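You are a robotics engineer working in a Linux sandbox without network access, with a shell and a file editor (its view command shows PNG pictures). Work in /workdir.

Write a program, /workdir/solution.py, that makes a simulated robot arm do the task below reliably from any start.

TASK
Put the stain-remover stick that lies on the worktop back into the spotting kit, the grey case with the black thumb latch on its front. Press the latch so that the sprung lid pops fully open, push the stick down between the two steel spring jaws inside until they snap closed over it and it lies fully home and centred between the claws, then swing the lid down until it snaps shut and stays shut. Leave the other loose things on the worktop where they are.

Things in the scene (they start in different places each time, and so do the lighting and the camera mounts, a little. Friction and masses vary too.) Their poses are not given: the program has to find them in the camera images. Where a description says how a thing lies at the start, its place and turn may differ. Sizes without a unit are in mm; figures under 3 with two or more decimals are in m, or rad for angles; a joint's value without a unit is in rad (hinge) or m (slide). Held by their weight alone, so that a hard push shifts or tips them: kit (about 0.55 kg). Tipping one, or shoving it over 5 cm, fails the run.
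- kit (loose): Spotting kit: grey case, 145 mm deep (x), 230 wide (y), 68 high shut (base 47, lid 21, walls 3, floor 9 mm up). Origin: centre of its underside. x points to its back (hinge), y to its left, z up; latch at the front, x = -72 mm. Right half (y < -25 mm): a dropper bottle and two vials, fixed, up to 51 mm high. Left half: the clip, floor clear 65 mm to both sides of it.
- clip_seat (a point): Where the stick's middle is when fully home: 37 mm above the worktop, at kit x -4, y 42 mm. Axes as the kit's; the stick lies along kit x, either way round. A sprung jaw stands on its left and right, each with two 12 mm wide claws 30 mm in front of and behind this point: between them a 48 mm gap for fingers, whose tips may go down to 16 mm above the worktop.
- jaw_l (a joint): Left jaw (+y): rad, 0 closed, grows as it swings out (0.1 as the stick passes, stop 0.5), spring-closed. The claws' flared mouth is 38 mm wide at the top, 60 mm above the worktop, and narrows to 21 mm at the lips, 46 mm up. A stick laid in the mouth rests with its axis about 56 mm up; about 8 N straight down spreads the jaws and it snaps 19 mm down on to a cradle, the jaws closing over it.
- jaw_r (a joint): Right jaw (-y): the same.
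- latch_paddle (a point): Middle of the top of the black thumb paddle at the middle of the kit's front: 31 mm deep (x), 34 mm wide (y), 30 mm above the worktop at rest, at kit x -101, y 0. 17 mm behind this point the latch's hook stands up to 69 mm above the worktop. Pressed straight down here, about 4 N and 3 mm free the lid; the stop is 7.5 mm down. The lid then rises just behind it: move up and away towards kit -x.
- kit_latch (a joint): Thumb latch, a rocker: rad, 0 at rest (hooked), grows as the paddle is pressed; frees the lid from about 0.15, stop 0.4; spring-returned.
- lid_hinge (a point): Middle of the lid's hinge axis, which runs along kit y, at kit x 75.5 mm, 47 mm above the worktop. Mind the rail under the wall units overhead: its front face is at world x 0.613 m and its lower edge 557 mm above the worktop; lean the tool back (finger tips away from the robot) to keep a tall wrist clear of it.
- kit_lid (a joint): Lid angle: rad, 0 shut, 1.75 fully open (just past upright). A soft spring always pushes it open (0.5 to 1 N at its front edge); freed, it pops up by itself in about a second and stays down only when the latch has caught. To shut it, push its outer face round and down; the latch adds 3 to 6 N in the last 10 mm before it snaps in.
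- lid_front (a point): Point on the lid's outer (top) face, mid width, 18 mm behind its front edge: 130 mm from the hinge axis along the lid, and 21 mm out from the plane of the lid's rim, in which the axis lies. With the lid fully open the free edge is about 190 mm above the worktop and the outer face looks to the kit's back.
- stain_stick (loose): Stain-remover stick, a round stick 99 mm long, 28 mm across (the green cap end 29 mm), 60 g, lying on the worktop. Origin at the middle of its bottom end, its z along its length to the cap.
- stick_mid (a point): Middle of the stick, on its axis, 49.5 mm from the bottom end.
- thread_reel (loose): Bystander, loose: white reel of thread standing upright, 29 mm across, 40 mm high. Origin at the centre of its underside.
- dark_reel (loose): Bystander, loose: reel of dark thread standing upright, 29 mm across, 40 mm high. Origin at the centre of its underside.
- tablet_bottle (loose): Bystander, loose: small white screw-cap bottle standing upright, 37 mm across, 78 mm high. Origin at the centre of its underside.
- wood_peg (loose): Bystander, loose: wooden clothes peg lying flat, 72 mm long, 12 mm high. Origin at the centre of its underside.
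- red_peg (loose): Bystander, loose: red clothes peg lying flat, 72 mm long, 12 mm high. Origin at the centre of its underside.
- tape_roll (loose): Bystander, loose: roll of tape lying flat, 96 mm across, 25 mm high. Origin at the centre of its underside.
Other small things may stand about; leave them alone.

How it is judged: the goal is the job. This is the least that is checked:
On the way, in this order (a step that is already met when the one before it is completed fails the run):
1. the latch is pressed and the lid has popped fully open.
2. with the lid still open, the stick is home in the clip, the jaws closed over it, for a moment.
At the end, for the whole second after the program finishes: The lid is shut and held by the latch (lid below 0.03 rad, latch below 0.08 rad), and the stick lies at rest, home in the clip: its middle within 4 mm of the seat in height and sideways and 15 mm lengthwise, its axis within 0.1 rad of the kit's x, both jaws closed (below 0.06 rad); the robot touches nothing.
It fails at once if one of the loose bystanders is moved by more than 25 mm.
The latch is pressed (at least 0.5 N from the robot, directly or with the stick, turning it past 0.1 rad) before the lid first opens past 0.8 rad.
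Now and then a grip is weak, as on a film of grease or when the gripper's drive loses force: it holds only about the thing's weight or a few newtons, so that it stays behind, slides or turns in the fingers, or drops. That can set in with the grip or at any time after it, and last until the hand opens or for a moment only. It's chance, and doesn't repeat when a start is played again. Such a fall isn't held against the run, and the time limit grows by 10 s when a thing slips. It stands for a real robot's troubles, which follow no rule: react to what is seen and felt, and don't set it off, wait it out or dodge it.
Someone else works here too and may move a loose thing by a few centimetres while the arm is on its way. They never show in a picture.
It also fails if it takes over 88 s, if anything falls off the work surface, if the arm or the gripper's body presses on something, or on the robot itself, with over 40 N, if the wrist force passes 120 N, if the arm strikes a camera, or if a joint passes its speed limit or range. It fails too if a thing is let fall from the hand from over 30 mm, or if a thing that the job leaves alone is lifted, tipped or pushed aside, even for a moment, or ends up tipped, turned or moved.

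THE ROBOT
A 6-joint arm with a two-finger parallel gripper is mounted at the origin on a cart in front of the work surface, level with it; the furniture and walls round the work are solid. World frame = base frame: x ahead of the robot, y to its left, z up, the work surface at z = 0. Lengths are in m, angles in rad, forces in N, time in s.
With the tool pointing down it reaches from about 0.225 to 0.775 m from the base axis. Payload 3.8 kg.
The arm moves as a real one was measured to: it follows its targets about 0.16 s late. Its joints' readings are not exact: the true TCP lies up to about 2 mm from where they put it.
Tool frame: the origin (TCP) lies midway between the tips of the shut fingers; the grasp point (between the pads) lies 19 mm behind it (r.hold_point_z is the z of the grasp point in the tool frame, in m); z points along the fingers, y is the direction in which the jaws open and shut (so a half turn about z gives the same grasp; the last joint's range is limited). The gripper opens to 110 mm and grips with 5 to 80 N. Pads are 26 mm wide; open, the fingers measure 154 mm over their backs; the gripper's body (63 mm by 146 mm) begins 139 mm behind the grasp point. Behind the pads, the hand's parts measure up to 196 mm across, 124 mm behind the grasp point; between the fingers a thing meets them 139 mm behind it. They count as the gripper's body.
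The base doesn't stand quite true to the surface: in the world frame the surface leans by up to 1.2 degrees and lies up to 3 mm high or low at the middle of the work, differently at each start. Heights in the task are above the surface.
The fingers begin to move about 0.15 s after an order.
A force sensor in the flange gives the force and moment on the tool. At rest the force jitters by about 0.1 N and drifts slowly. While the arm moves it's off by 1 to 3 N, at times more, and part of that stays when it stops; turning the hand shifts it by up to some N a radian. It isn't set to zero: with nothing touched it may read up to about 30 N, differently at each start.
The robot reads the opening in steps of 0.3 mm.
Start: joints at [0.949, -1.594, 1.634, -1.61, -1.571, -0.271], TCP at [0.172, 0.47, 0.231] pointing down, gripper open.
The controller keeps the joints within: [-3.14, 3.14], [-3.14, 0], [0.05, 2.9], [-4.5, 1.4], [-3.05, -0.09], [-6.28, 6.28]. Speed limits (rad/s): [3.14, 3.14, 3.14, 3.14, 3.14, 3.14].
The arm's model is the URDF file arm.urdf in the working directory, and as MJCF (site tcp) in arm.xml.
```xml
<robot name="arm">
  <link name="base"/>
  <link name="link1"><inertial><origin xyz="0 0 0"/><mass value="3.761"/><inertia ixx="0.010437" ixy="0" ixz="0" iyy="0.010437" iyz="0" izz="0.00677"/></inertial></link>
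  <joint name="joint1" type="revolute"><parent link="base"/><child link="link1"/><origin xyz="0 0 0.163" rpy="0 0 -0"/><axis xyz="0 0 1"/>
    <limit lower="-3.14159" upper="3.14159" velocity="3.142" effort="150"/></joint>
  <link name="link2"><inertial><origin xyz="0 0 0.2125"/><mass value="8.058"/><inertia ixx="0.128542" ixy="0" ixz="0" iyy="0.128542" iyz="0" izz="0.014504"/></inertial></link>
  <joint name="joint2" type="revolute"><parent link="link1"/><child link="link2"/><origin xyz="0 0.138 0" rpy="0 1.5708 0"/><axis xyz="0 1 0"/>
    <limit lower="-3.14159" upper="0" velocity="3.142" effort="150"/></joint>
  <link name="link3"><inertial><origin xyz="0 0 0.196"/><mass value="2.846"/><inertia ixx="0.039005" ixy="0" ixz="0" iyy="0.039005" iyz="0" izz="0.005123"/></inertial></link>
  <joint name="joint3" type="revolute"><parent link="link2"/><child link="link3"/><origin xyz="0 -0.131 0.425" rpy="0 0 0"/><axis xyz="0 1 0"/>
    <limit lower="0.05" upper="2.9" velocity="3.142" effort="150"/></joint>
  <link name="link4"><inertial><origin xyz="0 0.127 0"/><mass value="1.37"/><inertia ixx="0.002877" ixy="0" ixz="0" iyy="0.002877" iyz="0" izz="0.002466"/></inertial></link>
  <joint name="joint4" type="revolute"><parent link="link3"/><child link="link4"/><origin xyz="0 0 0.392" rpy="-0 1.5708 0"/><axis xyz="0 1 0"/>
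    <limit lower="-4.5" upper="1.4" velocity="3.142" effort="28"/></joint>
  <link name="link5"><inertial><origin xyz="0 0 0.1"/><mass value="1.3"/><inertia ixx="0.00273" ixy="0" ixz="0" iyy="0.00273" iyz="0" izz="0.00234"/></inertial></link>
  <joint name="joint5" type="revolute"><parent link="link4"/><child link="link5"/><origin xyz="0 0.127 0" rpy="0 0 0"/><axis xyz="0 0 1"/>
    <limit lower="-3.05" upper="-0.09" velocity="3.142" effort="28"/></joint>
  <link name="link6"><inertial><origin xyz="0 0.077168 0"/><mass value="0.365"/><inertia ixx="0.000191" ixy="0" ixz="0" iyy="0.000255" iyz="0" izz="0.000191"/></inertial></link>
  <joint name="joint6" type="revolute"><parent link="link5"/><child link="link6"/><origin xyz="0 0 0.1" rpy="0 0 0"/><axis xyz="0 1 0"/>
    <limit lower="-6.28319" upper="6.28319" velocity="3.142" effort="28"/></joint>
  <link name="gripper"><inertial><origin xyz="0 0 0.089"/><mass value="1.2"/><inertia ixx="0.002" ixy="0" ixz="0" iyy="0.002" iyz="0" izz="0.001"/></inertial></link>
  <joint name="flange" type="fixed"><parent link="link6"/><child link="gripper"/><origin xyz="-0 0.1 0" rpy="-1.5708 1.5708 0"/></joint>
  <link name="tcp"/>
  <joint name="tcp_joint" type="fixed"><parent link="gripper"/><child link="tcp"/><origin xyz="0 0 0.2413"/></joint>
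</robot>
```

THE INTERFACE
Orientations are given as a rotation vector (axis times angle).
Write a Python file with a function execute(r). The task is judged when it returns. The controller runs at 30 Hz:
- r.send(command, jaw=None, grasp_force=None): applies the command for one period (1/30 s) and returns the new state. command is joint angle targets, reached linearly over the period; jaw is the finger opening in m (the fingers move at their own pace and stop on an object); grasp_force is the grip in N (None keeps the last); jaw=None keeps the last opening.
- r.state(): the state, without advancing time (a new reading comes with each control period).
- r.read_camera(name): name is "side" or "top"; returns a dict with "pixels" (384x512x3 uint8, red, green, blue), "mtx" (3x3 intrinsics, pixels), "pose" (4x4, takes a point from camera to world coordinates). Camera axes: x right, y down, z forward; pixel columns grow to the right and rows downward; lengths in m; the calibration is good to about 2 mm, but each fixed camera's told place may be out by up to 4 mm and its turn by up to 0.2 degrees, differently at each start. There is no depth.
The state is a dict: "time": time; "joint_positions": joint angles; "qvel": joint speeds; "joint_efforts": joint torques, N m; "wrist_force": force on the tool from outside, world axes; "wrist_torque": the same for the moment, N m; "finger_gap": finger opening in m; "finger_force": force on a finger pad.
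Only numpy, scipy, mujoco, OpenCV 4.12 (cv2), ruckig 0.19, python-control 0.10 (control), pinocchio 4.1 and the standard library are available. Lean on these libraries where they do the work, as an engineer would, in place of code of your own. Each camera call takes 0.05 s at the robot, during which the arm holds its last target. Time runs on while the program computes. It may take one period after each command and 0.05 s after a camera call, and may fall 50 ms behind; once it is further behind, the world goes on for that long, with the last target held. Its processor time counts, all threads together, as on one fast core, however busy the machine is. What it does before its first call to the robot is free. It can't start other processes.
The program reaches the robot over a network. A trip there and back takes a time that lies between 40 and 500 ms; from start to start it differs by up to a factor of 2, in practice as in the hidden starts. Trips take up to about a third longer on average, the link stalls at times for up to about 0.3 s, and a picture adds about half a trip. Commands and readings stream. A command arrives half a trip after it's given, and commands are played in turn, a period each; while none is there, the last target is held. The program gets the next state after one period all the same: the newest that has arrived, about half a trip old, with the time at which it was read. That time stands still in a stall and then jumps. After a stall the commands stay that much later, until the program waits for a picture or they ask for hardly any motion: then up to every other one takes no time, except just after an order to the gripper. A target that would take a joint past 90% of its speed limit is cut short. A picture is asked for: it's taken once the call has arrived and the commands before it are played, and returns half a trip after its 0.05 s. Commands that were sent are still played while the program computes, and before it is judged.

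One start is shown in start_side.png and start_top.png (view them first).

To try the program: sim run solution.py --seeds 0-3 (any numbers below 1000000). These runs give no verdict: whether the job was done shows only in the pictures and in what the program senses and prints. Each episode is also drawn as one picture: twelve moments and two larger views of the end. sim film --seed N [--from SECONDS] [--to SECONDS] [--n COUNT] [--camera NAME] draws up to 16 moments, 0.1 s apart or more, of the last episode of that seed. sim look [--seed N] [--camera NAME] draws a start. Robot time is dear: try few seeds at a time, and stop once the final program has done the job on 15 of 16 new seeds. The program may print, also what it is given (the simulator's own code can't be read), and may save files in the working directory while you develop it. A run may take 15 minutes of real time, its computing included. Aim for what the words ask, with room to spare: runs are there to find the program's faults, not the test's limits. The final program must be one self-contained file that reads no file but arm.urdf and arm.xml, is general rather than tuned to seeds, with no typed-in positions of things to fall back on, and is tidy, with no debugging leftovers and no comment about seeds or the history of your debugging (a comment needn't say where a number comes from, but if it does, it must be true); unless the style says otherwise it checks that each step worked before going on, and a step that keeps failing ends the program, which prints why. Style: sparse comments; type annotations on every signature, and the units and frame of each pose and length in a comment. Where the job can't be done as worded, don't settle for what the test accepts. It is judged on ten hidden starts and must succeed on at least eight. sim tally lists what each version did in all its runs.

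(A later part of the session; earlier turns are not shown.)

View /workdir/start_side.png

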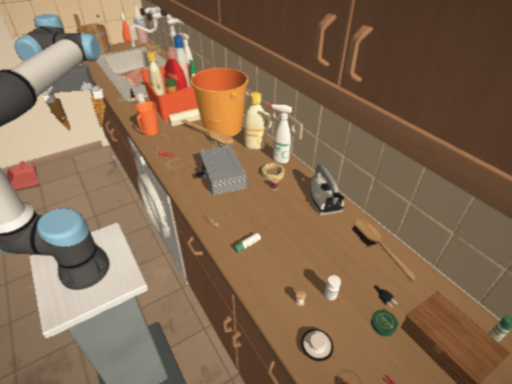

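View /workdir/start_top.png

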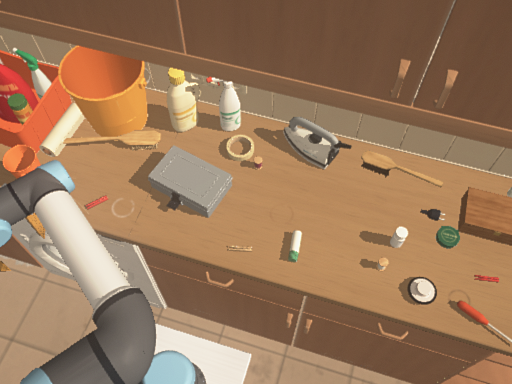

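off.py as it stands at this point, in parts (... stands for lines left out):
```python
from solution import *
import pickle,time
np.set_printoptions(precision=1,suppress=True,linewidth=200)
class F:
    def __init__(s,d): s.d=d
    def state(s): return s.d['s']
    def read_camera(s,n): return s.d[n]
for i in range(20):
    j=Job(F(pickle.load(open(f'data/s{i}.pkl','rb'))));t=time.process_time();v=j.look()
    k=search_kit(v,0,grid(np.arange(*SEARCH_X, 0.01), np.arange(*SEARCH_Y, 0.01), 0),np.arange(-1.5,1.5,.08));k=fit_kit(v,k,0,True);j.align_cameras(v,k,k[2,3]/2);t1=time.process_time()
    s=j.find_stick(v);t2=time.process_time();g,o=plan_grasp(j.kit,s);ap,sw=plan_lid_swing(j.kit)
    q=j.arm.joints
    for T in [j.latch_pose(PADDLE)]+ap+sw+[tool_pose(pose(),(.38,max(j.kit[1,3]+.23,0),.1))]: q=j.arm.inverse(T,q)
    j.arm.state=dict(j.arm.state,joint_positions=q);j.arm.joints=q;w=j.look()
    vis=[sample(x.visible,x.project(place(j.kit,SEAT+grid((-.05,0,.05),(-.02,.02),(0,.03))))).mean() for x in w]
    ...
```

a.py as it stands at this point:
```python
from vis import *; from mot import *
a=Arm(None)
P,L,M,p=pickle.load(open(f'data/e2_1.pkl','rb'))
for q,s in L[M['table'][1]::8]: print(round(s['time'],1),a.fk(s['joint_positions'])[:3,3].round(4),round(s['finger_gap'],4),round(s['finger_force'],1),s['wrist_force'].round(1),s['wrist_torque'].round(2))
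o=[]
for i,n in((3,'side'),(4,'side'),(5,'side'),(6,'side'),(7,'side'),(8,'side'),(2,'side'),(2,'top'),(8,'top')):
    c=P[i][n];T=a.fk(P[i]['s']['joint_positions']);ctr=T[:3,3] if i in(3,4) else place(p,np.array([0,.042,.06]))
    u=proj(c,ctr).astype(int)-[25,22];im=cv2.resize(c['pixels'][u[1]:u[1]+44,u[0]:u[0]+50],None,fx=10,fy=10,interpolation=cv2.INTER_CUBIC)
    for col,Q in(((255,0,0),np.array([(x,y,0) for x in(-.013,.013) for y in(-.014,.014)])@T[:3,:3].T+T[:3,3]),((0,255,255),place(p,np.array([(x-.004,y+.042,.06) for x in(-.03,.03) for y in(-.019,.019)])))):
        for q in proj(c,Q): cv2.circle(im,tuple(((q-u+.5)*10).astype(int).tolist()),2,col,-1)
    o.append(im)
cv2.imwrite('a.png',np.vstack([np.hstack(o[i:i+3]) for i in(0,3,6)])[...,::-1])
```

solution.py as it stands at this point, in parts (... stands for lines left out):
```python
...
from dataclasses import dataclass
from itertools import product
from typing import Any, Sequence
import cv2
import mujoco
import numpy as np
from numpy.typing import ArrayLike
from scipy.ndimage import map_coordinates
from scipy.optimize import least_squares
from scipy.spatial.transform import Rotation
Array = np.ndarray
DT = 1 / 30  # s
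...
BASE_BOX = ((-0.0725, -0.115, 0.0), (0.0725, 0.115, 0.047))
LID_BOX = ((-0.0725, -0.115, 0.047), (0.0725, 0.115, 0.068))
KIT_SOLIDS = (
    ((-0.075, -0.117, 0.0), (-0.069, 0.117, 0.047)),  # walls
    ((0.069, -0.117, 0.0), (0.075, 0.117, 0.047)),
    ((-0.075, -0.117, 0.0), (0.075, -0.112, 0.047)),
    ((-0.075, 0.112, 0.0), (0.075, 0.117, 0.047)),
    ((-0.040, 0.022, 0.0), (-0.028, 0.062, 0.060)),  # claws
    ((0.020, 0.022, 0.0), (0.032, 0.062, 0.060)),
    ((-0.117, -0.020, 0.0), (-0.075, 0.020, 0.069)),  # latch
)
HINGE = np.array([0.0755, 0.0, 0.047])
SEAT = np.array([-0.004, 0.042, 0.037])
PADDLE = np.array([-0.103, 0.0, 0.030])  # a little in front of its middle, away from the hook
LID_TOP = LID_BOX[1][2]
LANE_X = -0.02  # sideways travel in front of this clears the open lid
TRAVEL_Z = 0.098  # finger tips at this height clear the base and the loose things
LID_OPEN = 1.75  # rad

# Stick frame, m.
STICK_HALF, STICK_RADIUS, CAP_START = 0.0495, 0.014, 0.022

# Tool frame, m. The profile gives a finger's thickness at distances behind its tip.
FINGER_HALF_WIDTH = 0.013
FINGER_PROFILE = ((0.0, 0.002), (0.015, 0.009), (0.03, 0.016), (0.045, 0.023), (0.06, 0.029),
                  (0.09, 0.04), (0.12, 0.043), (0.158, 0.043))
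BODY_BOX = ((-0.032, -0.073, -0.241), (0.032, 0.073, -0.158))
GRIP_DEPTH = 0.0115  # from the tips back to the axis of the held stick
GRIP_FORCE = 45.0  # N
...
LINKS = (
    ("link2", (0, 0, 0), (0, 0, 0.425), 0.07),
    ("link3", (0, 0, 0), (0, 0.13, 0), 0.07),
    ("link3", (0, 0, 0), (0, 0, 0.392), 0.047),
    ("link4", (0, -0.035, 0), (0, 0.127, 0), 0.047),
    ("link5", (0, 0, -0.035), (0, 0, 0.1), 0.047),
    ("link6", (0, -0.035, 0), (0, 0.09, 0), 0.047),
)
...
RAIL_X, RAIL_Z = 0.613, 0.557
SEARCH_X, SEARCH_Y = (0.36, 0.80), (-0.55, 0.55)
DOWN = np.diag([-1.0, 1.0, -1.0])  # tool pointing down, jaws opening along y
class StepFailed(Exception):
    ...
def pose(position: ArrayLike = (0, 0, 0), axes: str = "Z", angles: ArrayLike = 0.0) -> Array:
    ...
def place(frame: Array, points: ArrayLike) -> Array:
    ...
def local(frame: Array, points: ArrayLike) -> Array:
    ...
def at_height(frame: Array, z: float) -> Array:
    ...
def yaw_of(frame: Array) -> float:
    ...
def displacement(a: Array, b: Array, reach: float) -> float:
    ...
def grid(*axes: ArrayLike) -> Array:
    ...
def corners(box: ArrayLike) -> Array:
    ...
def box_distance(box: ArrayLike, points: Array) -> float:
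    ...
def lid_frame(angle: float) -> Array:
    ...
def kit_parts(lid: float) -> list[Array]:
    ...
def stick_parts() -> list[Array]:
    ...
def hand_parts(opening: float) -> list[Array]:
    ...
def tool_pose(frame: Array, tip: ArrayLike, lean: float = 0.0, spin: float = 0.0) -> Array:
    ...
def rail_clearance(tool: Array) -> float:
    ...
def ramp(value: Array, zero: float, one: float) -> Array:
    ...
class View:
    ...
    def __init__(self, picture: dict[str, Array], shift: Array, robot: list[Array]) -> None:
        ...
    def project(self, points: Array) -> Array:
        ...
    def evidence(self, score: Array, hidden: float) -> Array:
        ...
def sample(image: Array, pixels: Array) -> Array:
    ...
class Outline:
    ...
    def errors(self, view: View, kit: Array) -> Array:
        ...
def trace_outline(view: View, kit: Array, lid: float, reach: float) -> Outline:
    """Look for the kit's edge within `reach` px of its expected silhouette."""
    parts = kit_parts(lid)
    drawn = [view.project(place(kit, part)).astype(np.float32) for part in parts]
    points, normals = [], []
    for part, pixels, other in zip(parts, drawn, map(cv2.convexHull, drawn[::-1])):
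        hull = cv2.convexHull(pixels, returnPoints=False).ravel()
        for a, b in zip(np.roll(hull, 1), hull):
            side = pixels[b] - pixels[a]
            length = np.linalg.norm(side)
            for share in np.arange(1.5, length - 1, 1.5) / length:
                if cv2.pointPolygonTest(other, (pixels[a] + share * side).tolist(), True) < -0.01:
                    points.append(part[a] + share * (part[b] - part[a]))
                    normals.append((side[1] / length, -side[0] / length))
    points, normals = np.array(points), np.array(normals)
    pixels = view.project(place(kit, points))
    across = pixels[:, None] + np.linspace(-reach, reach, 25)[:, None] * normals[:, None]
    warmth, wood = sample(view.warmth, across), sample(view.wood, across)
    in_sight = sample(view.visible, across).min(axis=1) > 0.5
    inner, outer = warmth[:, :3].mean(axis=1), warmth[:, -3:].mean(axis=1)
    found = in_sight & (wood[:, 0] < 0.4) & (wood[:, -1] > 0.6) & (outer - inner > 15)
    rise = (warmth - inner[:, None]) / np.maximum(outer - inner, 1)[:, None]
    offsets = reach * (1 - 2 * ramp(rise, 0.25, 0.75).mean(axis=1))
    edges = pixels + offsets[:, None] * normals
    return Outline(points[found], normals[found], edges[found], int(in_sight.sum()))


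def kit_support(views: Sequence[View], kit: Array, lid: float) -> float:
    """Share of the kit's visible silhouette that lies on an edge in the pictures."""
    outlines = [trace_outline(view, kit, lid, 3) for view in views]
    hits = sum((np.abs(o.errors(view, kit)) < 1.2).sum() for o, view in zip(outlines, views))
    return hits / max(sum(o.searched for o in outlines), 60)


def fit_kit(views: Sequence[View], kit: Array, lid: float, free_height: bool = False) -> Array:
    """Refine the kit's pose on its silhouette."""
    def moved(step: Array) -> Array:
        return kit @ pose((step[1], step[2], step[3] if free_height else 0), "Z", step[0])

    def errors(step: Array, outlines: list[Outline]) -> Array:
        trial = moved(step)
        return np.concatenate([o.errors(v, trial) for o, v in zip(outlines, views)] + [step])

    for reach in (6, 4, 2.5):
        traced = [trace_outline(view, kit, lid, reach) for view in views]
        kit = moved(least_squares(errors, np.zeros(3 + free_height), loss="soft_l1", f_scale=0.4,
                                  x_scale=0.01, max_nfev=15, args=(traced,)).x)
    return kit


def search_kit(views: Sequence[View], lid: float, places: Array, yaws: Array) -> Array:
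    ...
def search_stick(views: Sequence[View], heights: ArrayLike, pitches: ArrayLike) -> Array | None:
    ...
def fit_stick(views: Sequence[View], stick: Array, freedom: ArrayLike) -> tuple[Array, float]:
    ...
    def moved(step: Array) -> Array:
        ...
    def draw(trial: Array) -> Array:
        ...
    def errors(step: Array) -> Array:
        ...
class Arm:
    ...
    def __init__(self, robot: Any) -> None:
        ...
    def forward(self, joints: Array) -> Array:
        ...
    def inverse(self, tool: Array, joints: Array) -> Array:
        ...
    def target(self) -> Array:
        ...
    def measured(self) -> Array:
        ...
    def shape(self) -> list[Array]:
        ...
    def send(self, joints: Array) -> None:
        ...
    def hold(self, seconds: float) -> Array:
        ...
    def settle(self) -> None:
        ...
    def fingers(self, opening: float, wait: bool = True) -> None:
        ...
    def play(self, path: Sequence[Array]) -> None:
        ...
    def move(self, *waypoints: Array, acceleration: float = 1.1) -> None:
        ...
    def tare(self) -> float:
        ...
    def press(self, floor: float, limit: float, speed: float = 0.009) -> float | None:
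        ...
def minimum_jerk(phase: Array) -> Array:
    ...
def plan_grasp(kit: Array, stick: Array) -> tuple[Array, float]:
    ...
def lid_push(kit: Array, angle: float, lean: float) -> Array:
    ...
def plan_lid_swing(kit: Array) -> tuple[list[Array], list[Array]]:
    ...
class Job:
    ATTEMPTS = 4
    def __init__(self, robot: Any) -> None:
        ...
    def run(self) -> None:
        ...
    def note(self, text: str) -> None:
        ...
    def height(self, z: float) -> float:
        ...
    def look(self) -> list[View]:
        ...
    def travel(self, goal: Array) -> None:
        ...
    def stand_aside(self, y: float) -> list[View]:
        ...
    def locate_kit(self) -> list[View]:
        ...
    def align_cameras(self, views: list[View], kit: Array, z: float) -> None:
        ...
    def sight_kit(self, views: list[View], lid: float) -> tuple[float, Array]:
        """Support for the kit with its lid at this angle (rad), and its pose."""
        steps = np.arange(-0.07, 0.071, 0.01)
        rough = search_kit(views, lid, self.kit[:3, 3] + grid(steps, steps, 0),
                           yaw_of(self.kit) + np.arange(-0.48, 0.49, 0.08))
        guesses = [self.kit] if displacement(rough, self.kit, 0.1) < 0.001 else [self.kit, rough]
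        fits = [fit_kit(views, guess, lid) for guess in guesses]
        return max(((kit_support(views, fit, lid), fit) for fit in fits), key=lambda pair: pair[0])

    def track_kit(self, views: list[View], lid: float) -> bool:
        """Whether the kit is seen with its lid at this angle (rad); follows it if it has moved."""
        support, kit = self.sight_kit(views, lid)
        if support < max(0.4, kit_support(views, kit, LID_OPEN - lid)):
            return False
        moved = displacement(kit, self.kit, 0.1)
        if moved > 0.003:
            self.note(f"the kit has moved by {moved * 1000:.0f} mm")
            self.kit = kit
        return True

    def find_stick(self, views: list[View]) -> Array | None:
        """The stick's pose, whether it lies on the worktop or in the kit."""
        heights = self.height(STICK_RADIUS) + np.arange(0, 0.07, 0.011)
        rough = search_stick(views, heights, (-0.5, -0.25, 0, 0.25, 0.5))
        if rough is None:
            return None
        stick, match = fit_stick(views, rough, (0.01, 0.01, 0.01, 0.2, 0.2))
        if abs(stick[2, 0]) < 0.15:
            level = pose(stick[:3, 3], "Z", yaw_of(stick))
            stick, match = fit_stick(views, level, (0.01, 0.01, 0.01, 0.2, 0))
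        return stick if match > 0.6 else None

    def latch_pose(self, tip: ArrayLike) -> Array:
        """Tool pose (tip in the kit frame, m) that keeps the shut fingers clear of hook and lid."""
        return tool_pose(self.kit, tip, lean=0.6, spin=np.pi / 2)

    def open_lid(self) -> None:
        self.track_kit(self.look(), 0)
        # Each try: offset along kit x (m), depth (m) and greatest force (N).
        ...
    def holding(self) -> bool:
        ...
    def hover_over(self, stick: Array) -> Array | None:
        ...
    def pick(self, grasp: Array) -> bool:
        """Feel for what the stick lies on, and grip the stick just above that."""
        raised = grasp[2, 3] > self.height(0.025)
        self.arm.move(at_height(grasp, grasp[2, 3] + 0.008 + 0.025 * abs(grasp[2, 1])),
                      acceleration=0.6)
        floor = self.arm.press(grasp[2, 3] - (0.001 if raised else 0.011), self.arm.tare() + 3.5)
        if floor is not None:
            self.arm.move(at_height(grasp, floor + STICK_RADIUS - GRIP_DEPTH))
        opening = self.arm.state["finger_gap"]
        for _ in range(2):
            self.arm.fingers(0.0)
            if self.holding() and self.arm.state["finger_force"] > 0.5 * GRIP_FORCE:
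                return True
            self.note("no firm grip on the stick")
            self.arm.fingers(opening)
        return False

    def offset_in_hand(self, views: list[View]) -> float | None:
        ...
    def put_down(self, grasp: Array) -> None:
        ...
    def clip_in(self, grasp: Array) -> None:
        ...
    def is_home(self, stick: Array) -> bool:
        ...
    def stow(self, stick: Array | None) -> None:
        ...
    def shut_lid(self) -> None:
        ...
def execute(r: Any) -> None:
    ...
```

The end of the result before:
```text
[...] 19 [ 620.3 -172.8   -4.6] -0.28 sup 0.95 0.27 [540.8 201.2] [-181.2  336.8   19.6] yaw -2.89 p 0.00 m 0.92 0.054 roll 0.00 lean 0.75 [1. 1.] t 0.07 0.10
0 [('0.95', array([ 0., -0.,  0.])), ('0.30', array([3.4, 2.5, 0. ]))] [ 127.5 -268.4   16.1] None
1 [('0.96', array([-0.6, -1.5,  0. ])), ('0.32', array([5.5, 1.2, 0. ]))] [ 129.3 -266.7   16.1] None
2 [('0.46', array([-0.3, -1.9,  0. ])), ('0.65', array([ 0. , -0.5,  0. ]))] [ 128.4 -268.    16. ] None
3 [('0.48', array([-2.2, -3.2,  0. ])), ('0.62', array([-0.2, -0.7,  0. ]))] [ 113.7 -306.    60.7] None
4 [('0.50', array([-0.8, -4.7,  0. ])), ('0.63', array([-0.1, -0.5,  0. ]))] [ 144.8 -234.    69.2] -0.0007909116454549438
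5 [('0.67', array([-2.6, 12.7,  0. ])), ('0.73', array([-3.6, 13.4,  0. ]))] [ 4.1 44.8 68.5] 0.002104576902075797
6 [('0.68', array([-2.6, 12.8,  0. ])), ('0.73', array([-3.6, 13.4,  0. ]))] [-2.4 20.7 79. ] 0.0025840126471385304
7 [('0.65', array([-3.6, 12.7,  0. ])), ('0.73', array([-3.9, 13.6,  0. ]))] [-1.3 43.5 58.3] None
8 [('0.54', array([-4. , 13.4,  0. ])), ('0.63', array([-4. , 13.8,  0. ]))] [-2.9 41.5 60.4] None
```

```bash
cd /workdir; cat > a.py <<'E'
exec(open('off.py').read().split('for i in range(20)')[0])
def crop(px,v,ctr,w,f,sets):
    u=v.project(ctr).astype(int)-w//2;im=cv2.resize(px[u[1]:u[1]+w,u[0]:u[0]+w],None,fx=f,fy=f,interpolation=cv2.INTER_CUBIC)
    for col,Q in sets:
        for q in Q: cv2.circle(im,tuple(((q-u+.5)*f).astype(int).tolist()),1,col,-1)
    return im
o=[]
for i in(5,13):
    d=pickle.load(open(f'data/s{i}.pkl','rb'));j=Job(F(d));v=j.look()
    k=search_kit(v,0,grid(np.arange(*SEARCH_X, 0.01), np.arange(*SEARCH_Y, 0.01), 0),np.arange(-1.5,1.5,.08));k=fit_kit(v,k,0,True);j.align_cameras(v,k,k[2,3]/2);s=j.find_stick(v)
    for n,w in zip(('top','side'),v): o.append(crop(d[n]['pixels'],w,s[:3,3],45,8,[((255,0,0),w.project(place(s,np.vstack(stick_parts()))))]))
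P,L,M,p=pickle.load(open('data/e2_1.pkl','rb'));d=P[2];j=Job(F(d));v=j.look();o2=[]
for n,w in zip(('top','side'),v):
    k=fit_kit([w],pose([*p[:2],.004],'Z',p[3]),1.75);t=trace_outline(w,k,1.75,3)
    o2.append(crop(d[n]['pixels'],w,k[:3,3]+[0.02,0,.07],120,6,[((255,0,0),t.edges),((0,0,255),w.project(place(k,t.points)))]))
cv2.imwrite('a.png',np.vstack([np.hstack(o),np.hstack(o2)])[...,::-1])
E
python a.py
```

View /workdir/a.png

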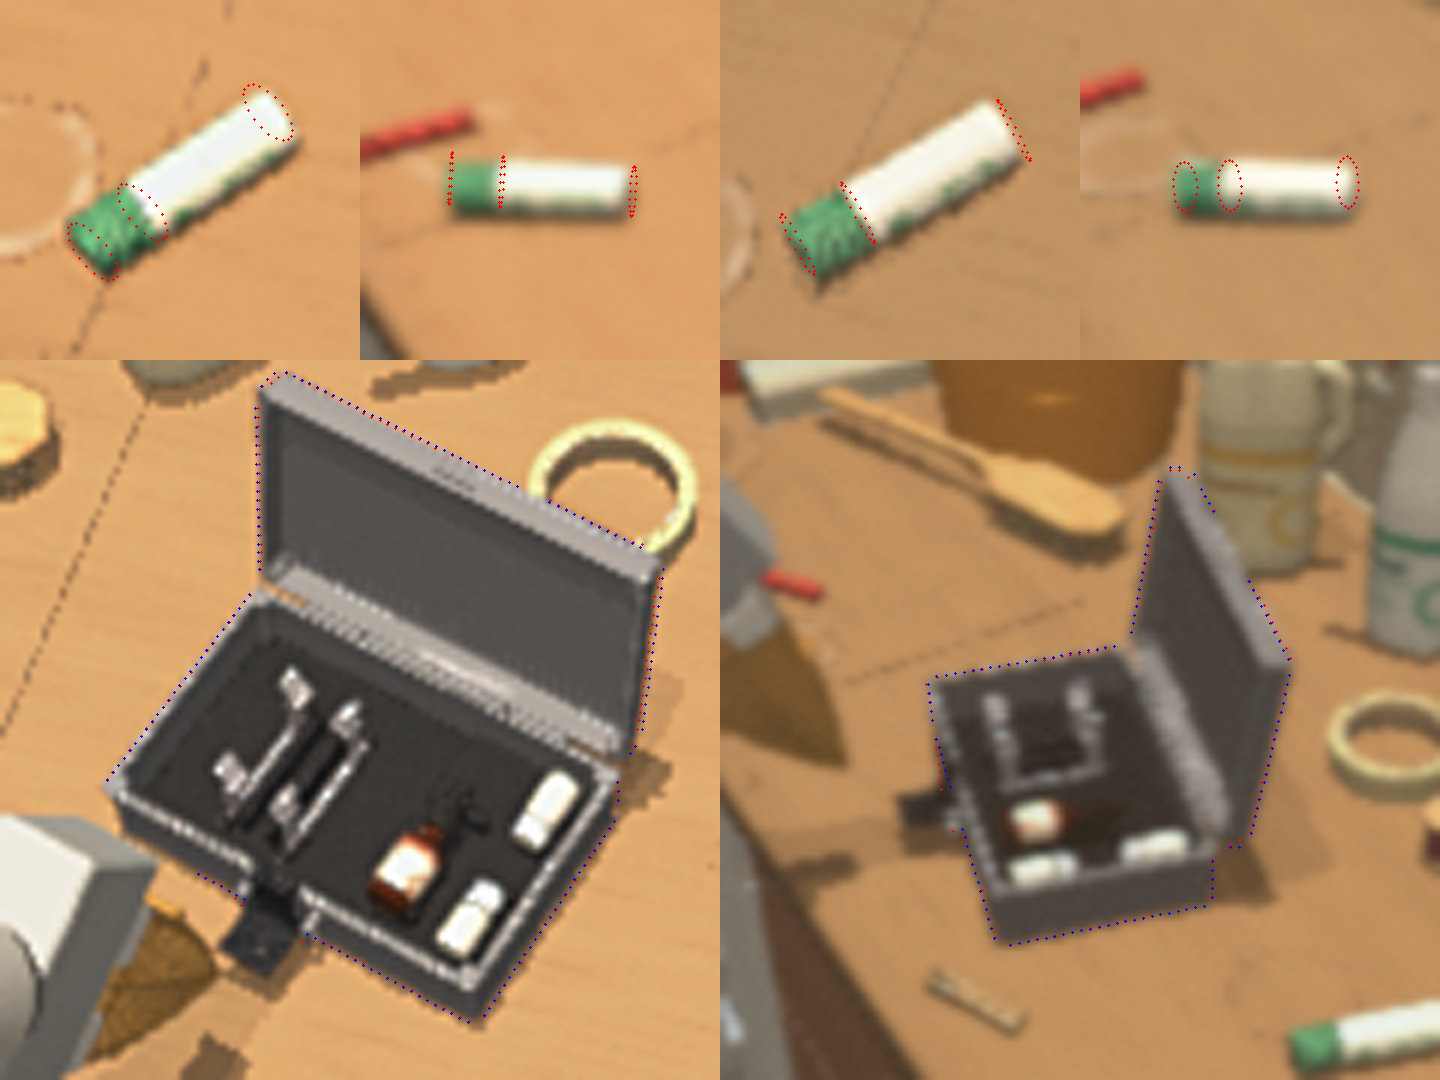

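```bash
cd /workdir; cat > a.py <<'E'
exec(open('off.py').read().split('for i in range(20)')[0])
rows=[]
for i in(5,13,10,17,0,4,8,1):
    d=pickle.load(open(f'data/s{i}.pkl','rb'));j=Job(F(d));v=j.look()
    k=search_kit(v,0,grid(np.arange(*SEARCH_X, 0.01), np.arange(*SEARCH_Y, 0.01), 0),np.arange(-1.5,1.5,.08));k=fit_kit(v,k,0,True);j.align_cameras(v,k,k[2,3]/2);s=j.find_stick(v);o=[]
    for n,w in zip(('top','side'),v):
        u=w.project(s[:3,3]).astype(int)-22;c=lambda m:cv2.resize(m[u[1]:u[1]+44,u[0]:u[0]+44],None,fx=5,fy=5,interpolation=0)
        o+=[c(d[n]['pixels']),c((np.dstack([w.white,w.green,1-w.wood])*255).astype(np.uint8))]
    rows.append(np.hstack(o))
cv2.imwrite('a.png',np.hstack([np.vstack(rows[:4]),np.vstack(rows[4:])])[...,::-1])
E
python a.py
```

View /workdir/a.png

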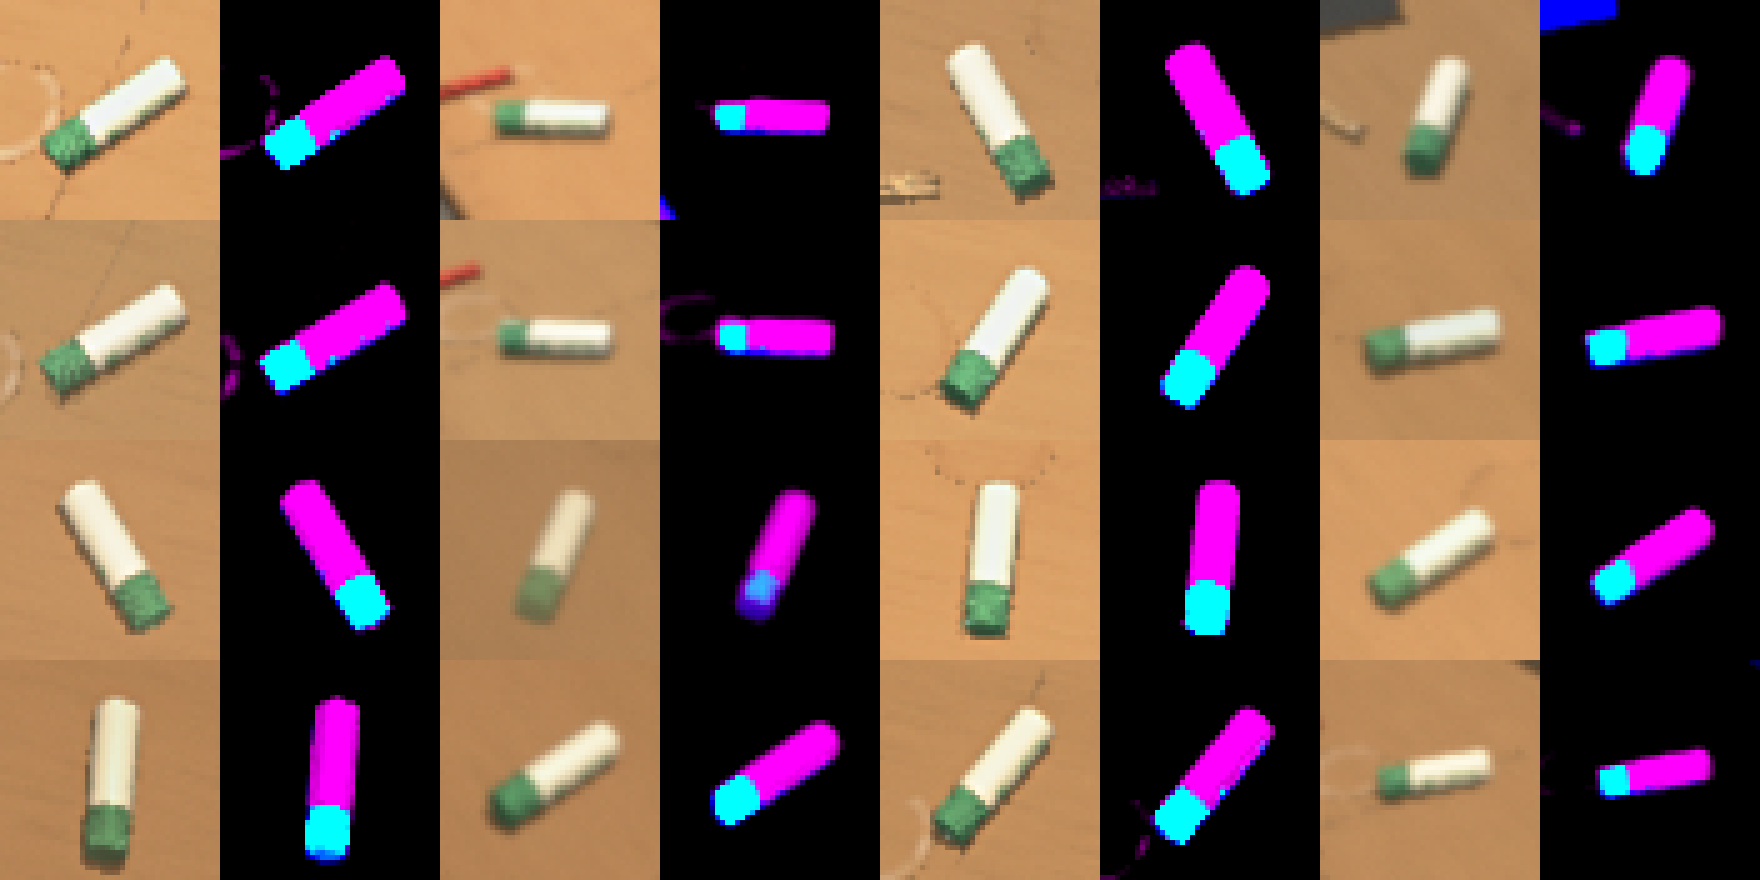

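```bash
cd /workdir; cat > ed.py <<'E'
def sub(*pairs):
    s=open('solution.py').read()
    for a,b in pairs:
        assert s.count(a)==1,(s.count(a),a); s=s.replace(a,b)
    open('solution.py','w').write(s)
E
python - <<'E'
from ed import sub
sub(('''            for share in np.arange(1.5, length - 1, 1.5) / length:
                if cv2.pointPolygonTest(other, (pixels[a] + share * side).tolist(), True) < -0.01:
                    points.append(part[a] + share * (part[b] - part[a]))
                    normals.append((side[1] / length, -side[0] / length))
''','''            normal = np.array([side[1], -side[0]]) / length
            for share in np.arange(1.5, length - 1, 1.5) / length:
                beyond = pixels[a] + share * side + np.outer((0.1, 3), normal)
                if all(cv2.pointPolygonTest(other, pixel, False) < 0 for pixel in beyond.tolist()):
                    points.append(part[a] + share * (part[b] - part[a]))
                    normals.append(normal)
'''),
('''def fit_kit(''','''def lid_is_up(views: Sequence[View], kit: Array) -> bool:
    """Whether the worktop is covered where the open lid would stand."""
    face = grid(np.linspace(-0.06, 0, 6), np.linspace(-0.1, 0.1, 12), 0.057)
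    points = place(kit @ lid_frame(LID_OPEN), face)
    in_sight = np.array([sample(view.visible, view.project(points)) for view in views])
    wood = np.array([sample(view.wood, view.project(points)) for view in views])
    return bool((wood * in_sight).sum() < 0.15 * in_sight.sum())


def fit_kit('''),
('support < max(0.4, kit_support(views, kit, LID_OPEN - lid)):','support < 0.45 or lid_is_up(views, kit) != (lid > 0):'),
('''        guesses = [self.kit] if displacement(rough, self.kit, 0.1) < 0.001 else [self.kit, rough]
        fits = [fit_kit(views, guess, lid) for guess in guesses]
''','''        fits = [fit_kit(views, guess, lid) for guess in (self.kit, rough)]
'''),
('''        if abs(stick[2, 0]) < 0.15:
            level = pose(stick[:3, 3], "Z", yaw_of(stick))
            stick, match = fit_stick(views, level, (0.01, 0.01, 0.01, 0.2, 0))
        return stick if match > 0.6 else None
''','''        level = pose(stick[:3, 3], "Z", yaw_of(stick))
        if not self.on_kit(stick):
            level = at_height(level, self.height(STICK_RADIUS))
            stick, match = fit_stick(views, level, (0.01, 0.01, 0.001, 0.2, 0))
        elif abs(stick[2, 0]) < 0.2:
            stick, match = fit_stick(views, level, (0.01, 0.01, 0.01, 0.2, 0))
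        return stick if match > 0.5 else None

    def on_kit(self, thing: Array) -> bool:
        return box_distance(BASE_BOX, local(self.kit, thing[None, :3, 3]) * (1, 1, 0)) < 0.02
'''),
('''        raised = grasp[2, 3] > self.height(0.025)
''','''        beyond = 0.001 if self.on_kit(grasp) else 0.012  # m
'''),
('(0.001 if raised else 0.011)','beyond'),
('0.0495, 0.014, 0.022','0.0495, 0.014, 0.021'))
E
cat > go.sh <<'E'
cat solution.py wrap.txt > dev.py; sim run dev.py --seeds $1
E
sh go.sh 2-4
```

```text
seed 2: ran (41.84 s, 0.32 s of it while the program computed)
  peaks (forces smoothed over 0.04 s; joint_speed as a share of its limit): {'wrist_N': 28.21, 'joint_speed': 0.44}; upsets: ['stain_stick was moved 19 mm at 12.3 s']
  printed:
       [0.0] kit [625.9 146.1   3.9] -0.27 [-1.4  1.7  0. ]
       [5.0] press floor 52.0 67.0
       [6.1] kit [626.5 146.8   2.9] -0.27 [-1.4  2.2  0. ]
       [6.1] stick [ -52.6 -313.2   11. ] yaw 2.79 pitch -0.05 match 0.96
       [6.1] stick [ -53.3 -314.2   13. ] yaw 2.80 pitch 0.00 match 0.95
       [6.5] sight 0 0.95/0.34 [0.1 0.2] 0.000
       [9.5] press floor 22.0 25.6
       [10.9] sight 1.75 0.82/0.44 [1.2 0.9] -0.001
     10.9 s: the lid is open
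       [13.2] stick [ -34.4 -319.3   13. ] yaw 2.84 pitch 0.00 match 0.98
       [13.2] stick [ -34.  -319.4   13. ] yaw 2.85 pitch 0.00 match 0.99
     13.2 s: the stick has moved
       [14.3] stick [ -34.3 -319.4   13. ] yaw 2.83 pitch 0.00 match 0.99
       [18.1] press floor -10.5 -5.8
       [21.3] sight 1.75 0.84/0.61 [1.2 0.7] -0.001
       [21.3] stick [ -3.2  41.9 104.4] yaw 3.14 pitch 0.01 match 1.00
       [21.3] stick [ -7.5  41.9 105.5] yaw -0.00 pitch -0.01 match 0.75
       [21.3] inhand -0.0008391088308488795
       [24.6] press floor 30.5 None
       [26.0] press floor 20.5 24.4
       [28.7] sight 1.75 0.83/0.48 [2.1 5.5] -0.001
     28.7 s: the kit has moved by 6 mm
       [28.7] stick [-9.6 39.7 44.5] yaw -3.14 pitch -0.06 match 0.98
       [28.7] stick [-9.7 39.1 44. ] yaw 3.10 pitch 0.00 match 1.00
     28.7 s: the stick is home
       [37.5] press floor 64.6 None
       [40.2] sight 0 0.95/0.37 [-0.5 -0.7] -0.002
     40.2 s: the lid is shut
    TAG 18491
seed 3: ran (43.14 s, 0.39 s of it while the program computed)
  peaks (forces smoothed over 0.04 s; joint_speed as a share of its limit): {'wrist_N': 22.15, 'joint_speed': 0.62}; upsets: ['stain_stick was moved 25 mm at 1.9 s']
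  printed:
       [0.0] kit [ 581.2 -271.3   -2.8] 0.05 [ 0.4 -0.8  0. ]
       [6.1] press floor 52.0 66.7
       [7.2] kit [ 581.9 -270.9   -4.1] 0.05 [ 0.5 -0.4  0. ]
       [7.2] stick [-44.9 397.7  17.6] yaw 2.71 pitch -0.02 match 0.95
       [7.2] stick [-43.5 398.9  14.2] yaw 2.71 pitch 0.00 match 0.95
       [7.6] sight 0 0.98/0.40 [-0.  0.] 0.001
       [10.8] press floor 22.0 None
       [12.3] sight 1.75 0.84/0.56 [-1.   0.3] -0.002
     12.3 s: the lid is open
       [16.3] stick [-54.7 421.7  14.2] yaw 2.71 pitch 0.00 match 0.70
       [16.3] stick [-55.1 423.6  14.2] yaw 2.72 pitch 0.00 match 0.70
     16.3 s: the stick has moved
       [17.3] stick [-55.2 421.9  14.2] yaw 2.72 pitch 0.00 match 0.60
       [20.3] press floor -9.3 0.7
       [23.4] sight 1.75 0.80/0.64 [-0.  -0.2] -0.003
       [23.4] stick [-0.7 42.1 95.2] yaw 3.14 pitch 0.06 match 1.04
       [23.4] stick [-0.5 42.1 97.5] yaw -0.00 pitch 0.04 match 1.02
       [23.4] inhand -0.003394919347000577
       [26.6] press floor 30.5 None
       [27.8] press floor 20.5 25.1
       [30.1] sight 1.75 0.85/0.57 [-0.2 -1.3] -0.028
     30.1 s: the kit has moved by 4 mm
       [30.1] stick [-9.3 41.2 42.7] yaw -3.12 pitch -0.02 match 0.97
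       [30.1] stick [-9.4 40.5 42.5] yaw 3.12 pitch 0.00 match 0.98
     30.1 s: the stick is home
       [38.7] press floor 64.6 None
       [41.6] sight 0 0.95/0.43 [ 0.8 -0.6] 0.001
     41.6 s: the lid is shut
    TAG 19369
seed 4: ran (39.95 s, 0.39 s of it while the program computed)
  peaks (forces smoothed over 0.04 s; joint_speed as a share of its limit): {'wrist_N': 23.68, 'joint_speed': 0.43}
  printed:
       [0.0] kit [557.9 106.1   1.2] -0.27 [2. 1. 0.]
       [4.6] press floor 52.0 70.4
       [5.7] kit [556.8 104.6   3.6] -0.27 [1.9 0.1 0. ]
       [5.7] stick [ 128.4 -266.7   14.8] yaw 3.14 pitch 0.01 match 0.94
       [5.7] stick [ 128.4 -266.6   14. ] yaw 3.13 pitch 0.00 match 0.94
       [6.2] sight 0 0.95/0.33 [0.4 0.2] -0.002
       [9.3] press floor 22.0 24.9
       [10.7] sight 1.75 0.91/0.45 [1.2 1.3] -0.009
     10.7 s: the lid is open
       [13.4] stick [ 129.7 -266.3   14. ] yaw 3.13 pitch 0.00 match 0.83
       [16.5] press floor -9.5 0.3
       [20.1] sight 1.75 0.89/0.61 [1.5 1.7] -0.006
       [20.1] stick [-1.9 41.9 98.9] yaw -3.14 pitch -0.00 match 0.79
       [20.1] stick [-4.4 41.9 99.6] yaw 0.00 pitch 0.00 match 0.57
       [20.1] inhand -0.0021734199546305736
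       [23.4] press floor 30.5 None
       [24.7] press floor 20.5 24.5
       [27.0] sight 1.75 0.90/0.49 [ 1.5 -2.6] -0.007
     27.0 s: the kit has moved by 4 mm
       [27.0] stick [-9.6 39.5 44. ] yaw 3.08 pitch -0.06 match 0.99
       [27.0] stick [-9.4 40.3 43.2] yaw 3.14 pitch 0.00 match 0.95
     27.0 s: the stick is home
       [35.5] press floor 64.6 None
       [38.3] sight 0 0.94/0.37 [ 0.1 -1. ] 0.004
     38.3 s: the lid is shut
    TAG 14500
seed 2 drawn, picture: /workdir/pics/film_26_2.png
seed 3 drawn, picture: /workdir/pics/film_26_3.png
seed 4 drawn, picture: /workdir/pics/film_26_4.png
3 run
```

```bash
cd /workdir; cat > an.py <<'E'
exec(open('off.py').read().split('for i in range(20)')[0])
import sys,matplotlib.pyplot as plt
tags=sys.argv[1:];f,x=plt.subplots(len(tags),3,figsize=(17,3.6*len(tags)),squeeze=False);rows=[]
for k,tag in enumerate(tags):
    pics,L,M,kit,sh=pickle.load(open(f'data/run_{tag}.pkl','rb'));a=Arm(F({'s':L[0][1]}))
    Z=np.array([a.forward(s['joint_positions'])[2,3]-kit[2,3] for q,s in L])*1e3;Fo=np.array([s['wrist_force'] for q,s in L])
    for j,(i0,i1) in enumerate(((M[1]-50,M[1]+8),(M[-2]-95,M[-2]+15),(M[-1]-170,M[-1]+10))):
        x[k,j].plot(Z[i0:i1],Fo[i0:i1]-Fo[i0],'.-');x[k,j].grid()
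    x[k,2].set_xscale('log');o=[]
    for n,c,s in pics[-6:]:
        v=View(c,sh[n],[]);u=v.project(place(kit,SEAT)).astype(int)-35;im=cv2.resize(c['pixels'][u[1]:u[1]+70,u[0]:u[0]+70],None,fx=4.5,fy=4.5,interpolation=2)
        for q in v.project(place(kit,SEAT+np.vstack(stick_parts())*(-1,1,1)))[::2]: cv2.circle(im,tuple(((q-u+.5)*4.5).astype(int).tolist()),1,(255,0,0),-1)
        o.append(im)
    rows.append(np.hstack(o))
cv2.imwrite('a.png',np.vstack(rows)[...,::-1]);plt.tight_layout();plt.savefig('b.png')
E
python an.py 18491 19369 14500
```

View /workdir/pics/film_26_2.png

View /workdir/a.png

View /workdir/b.png

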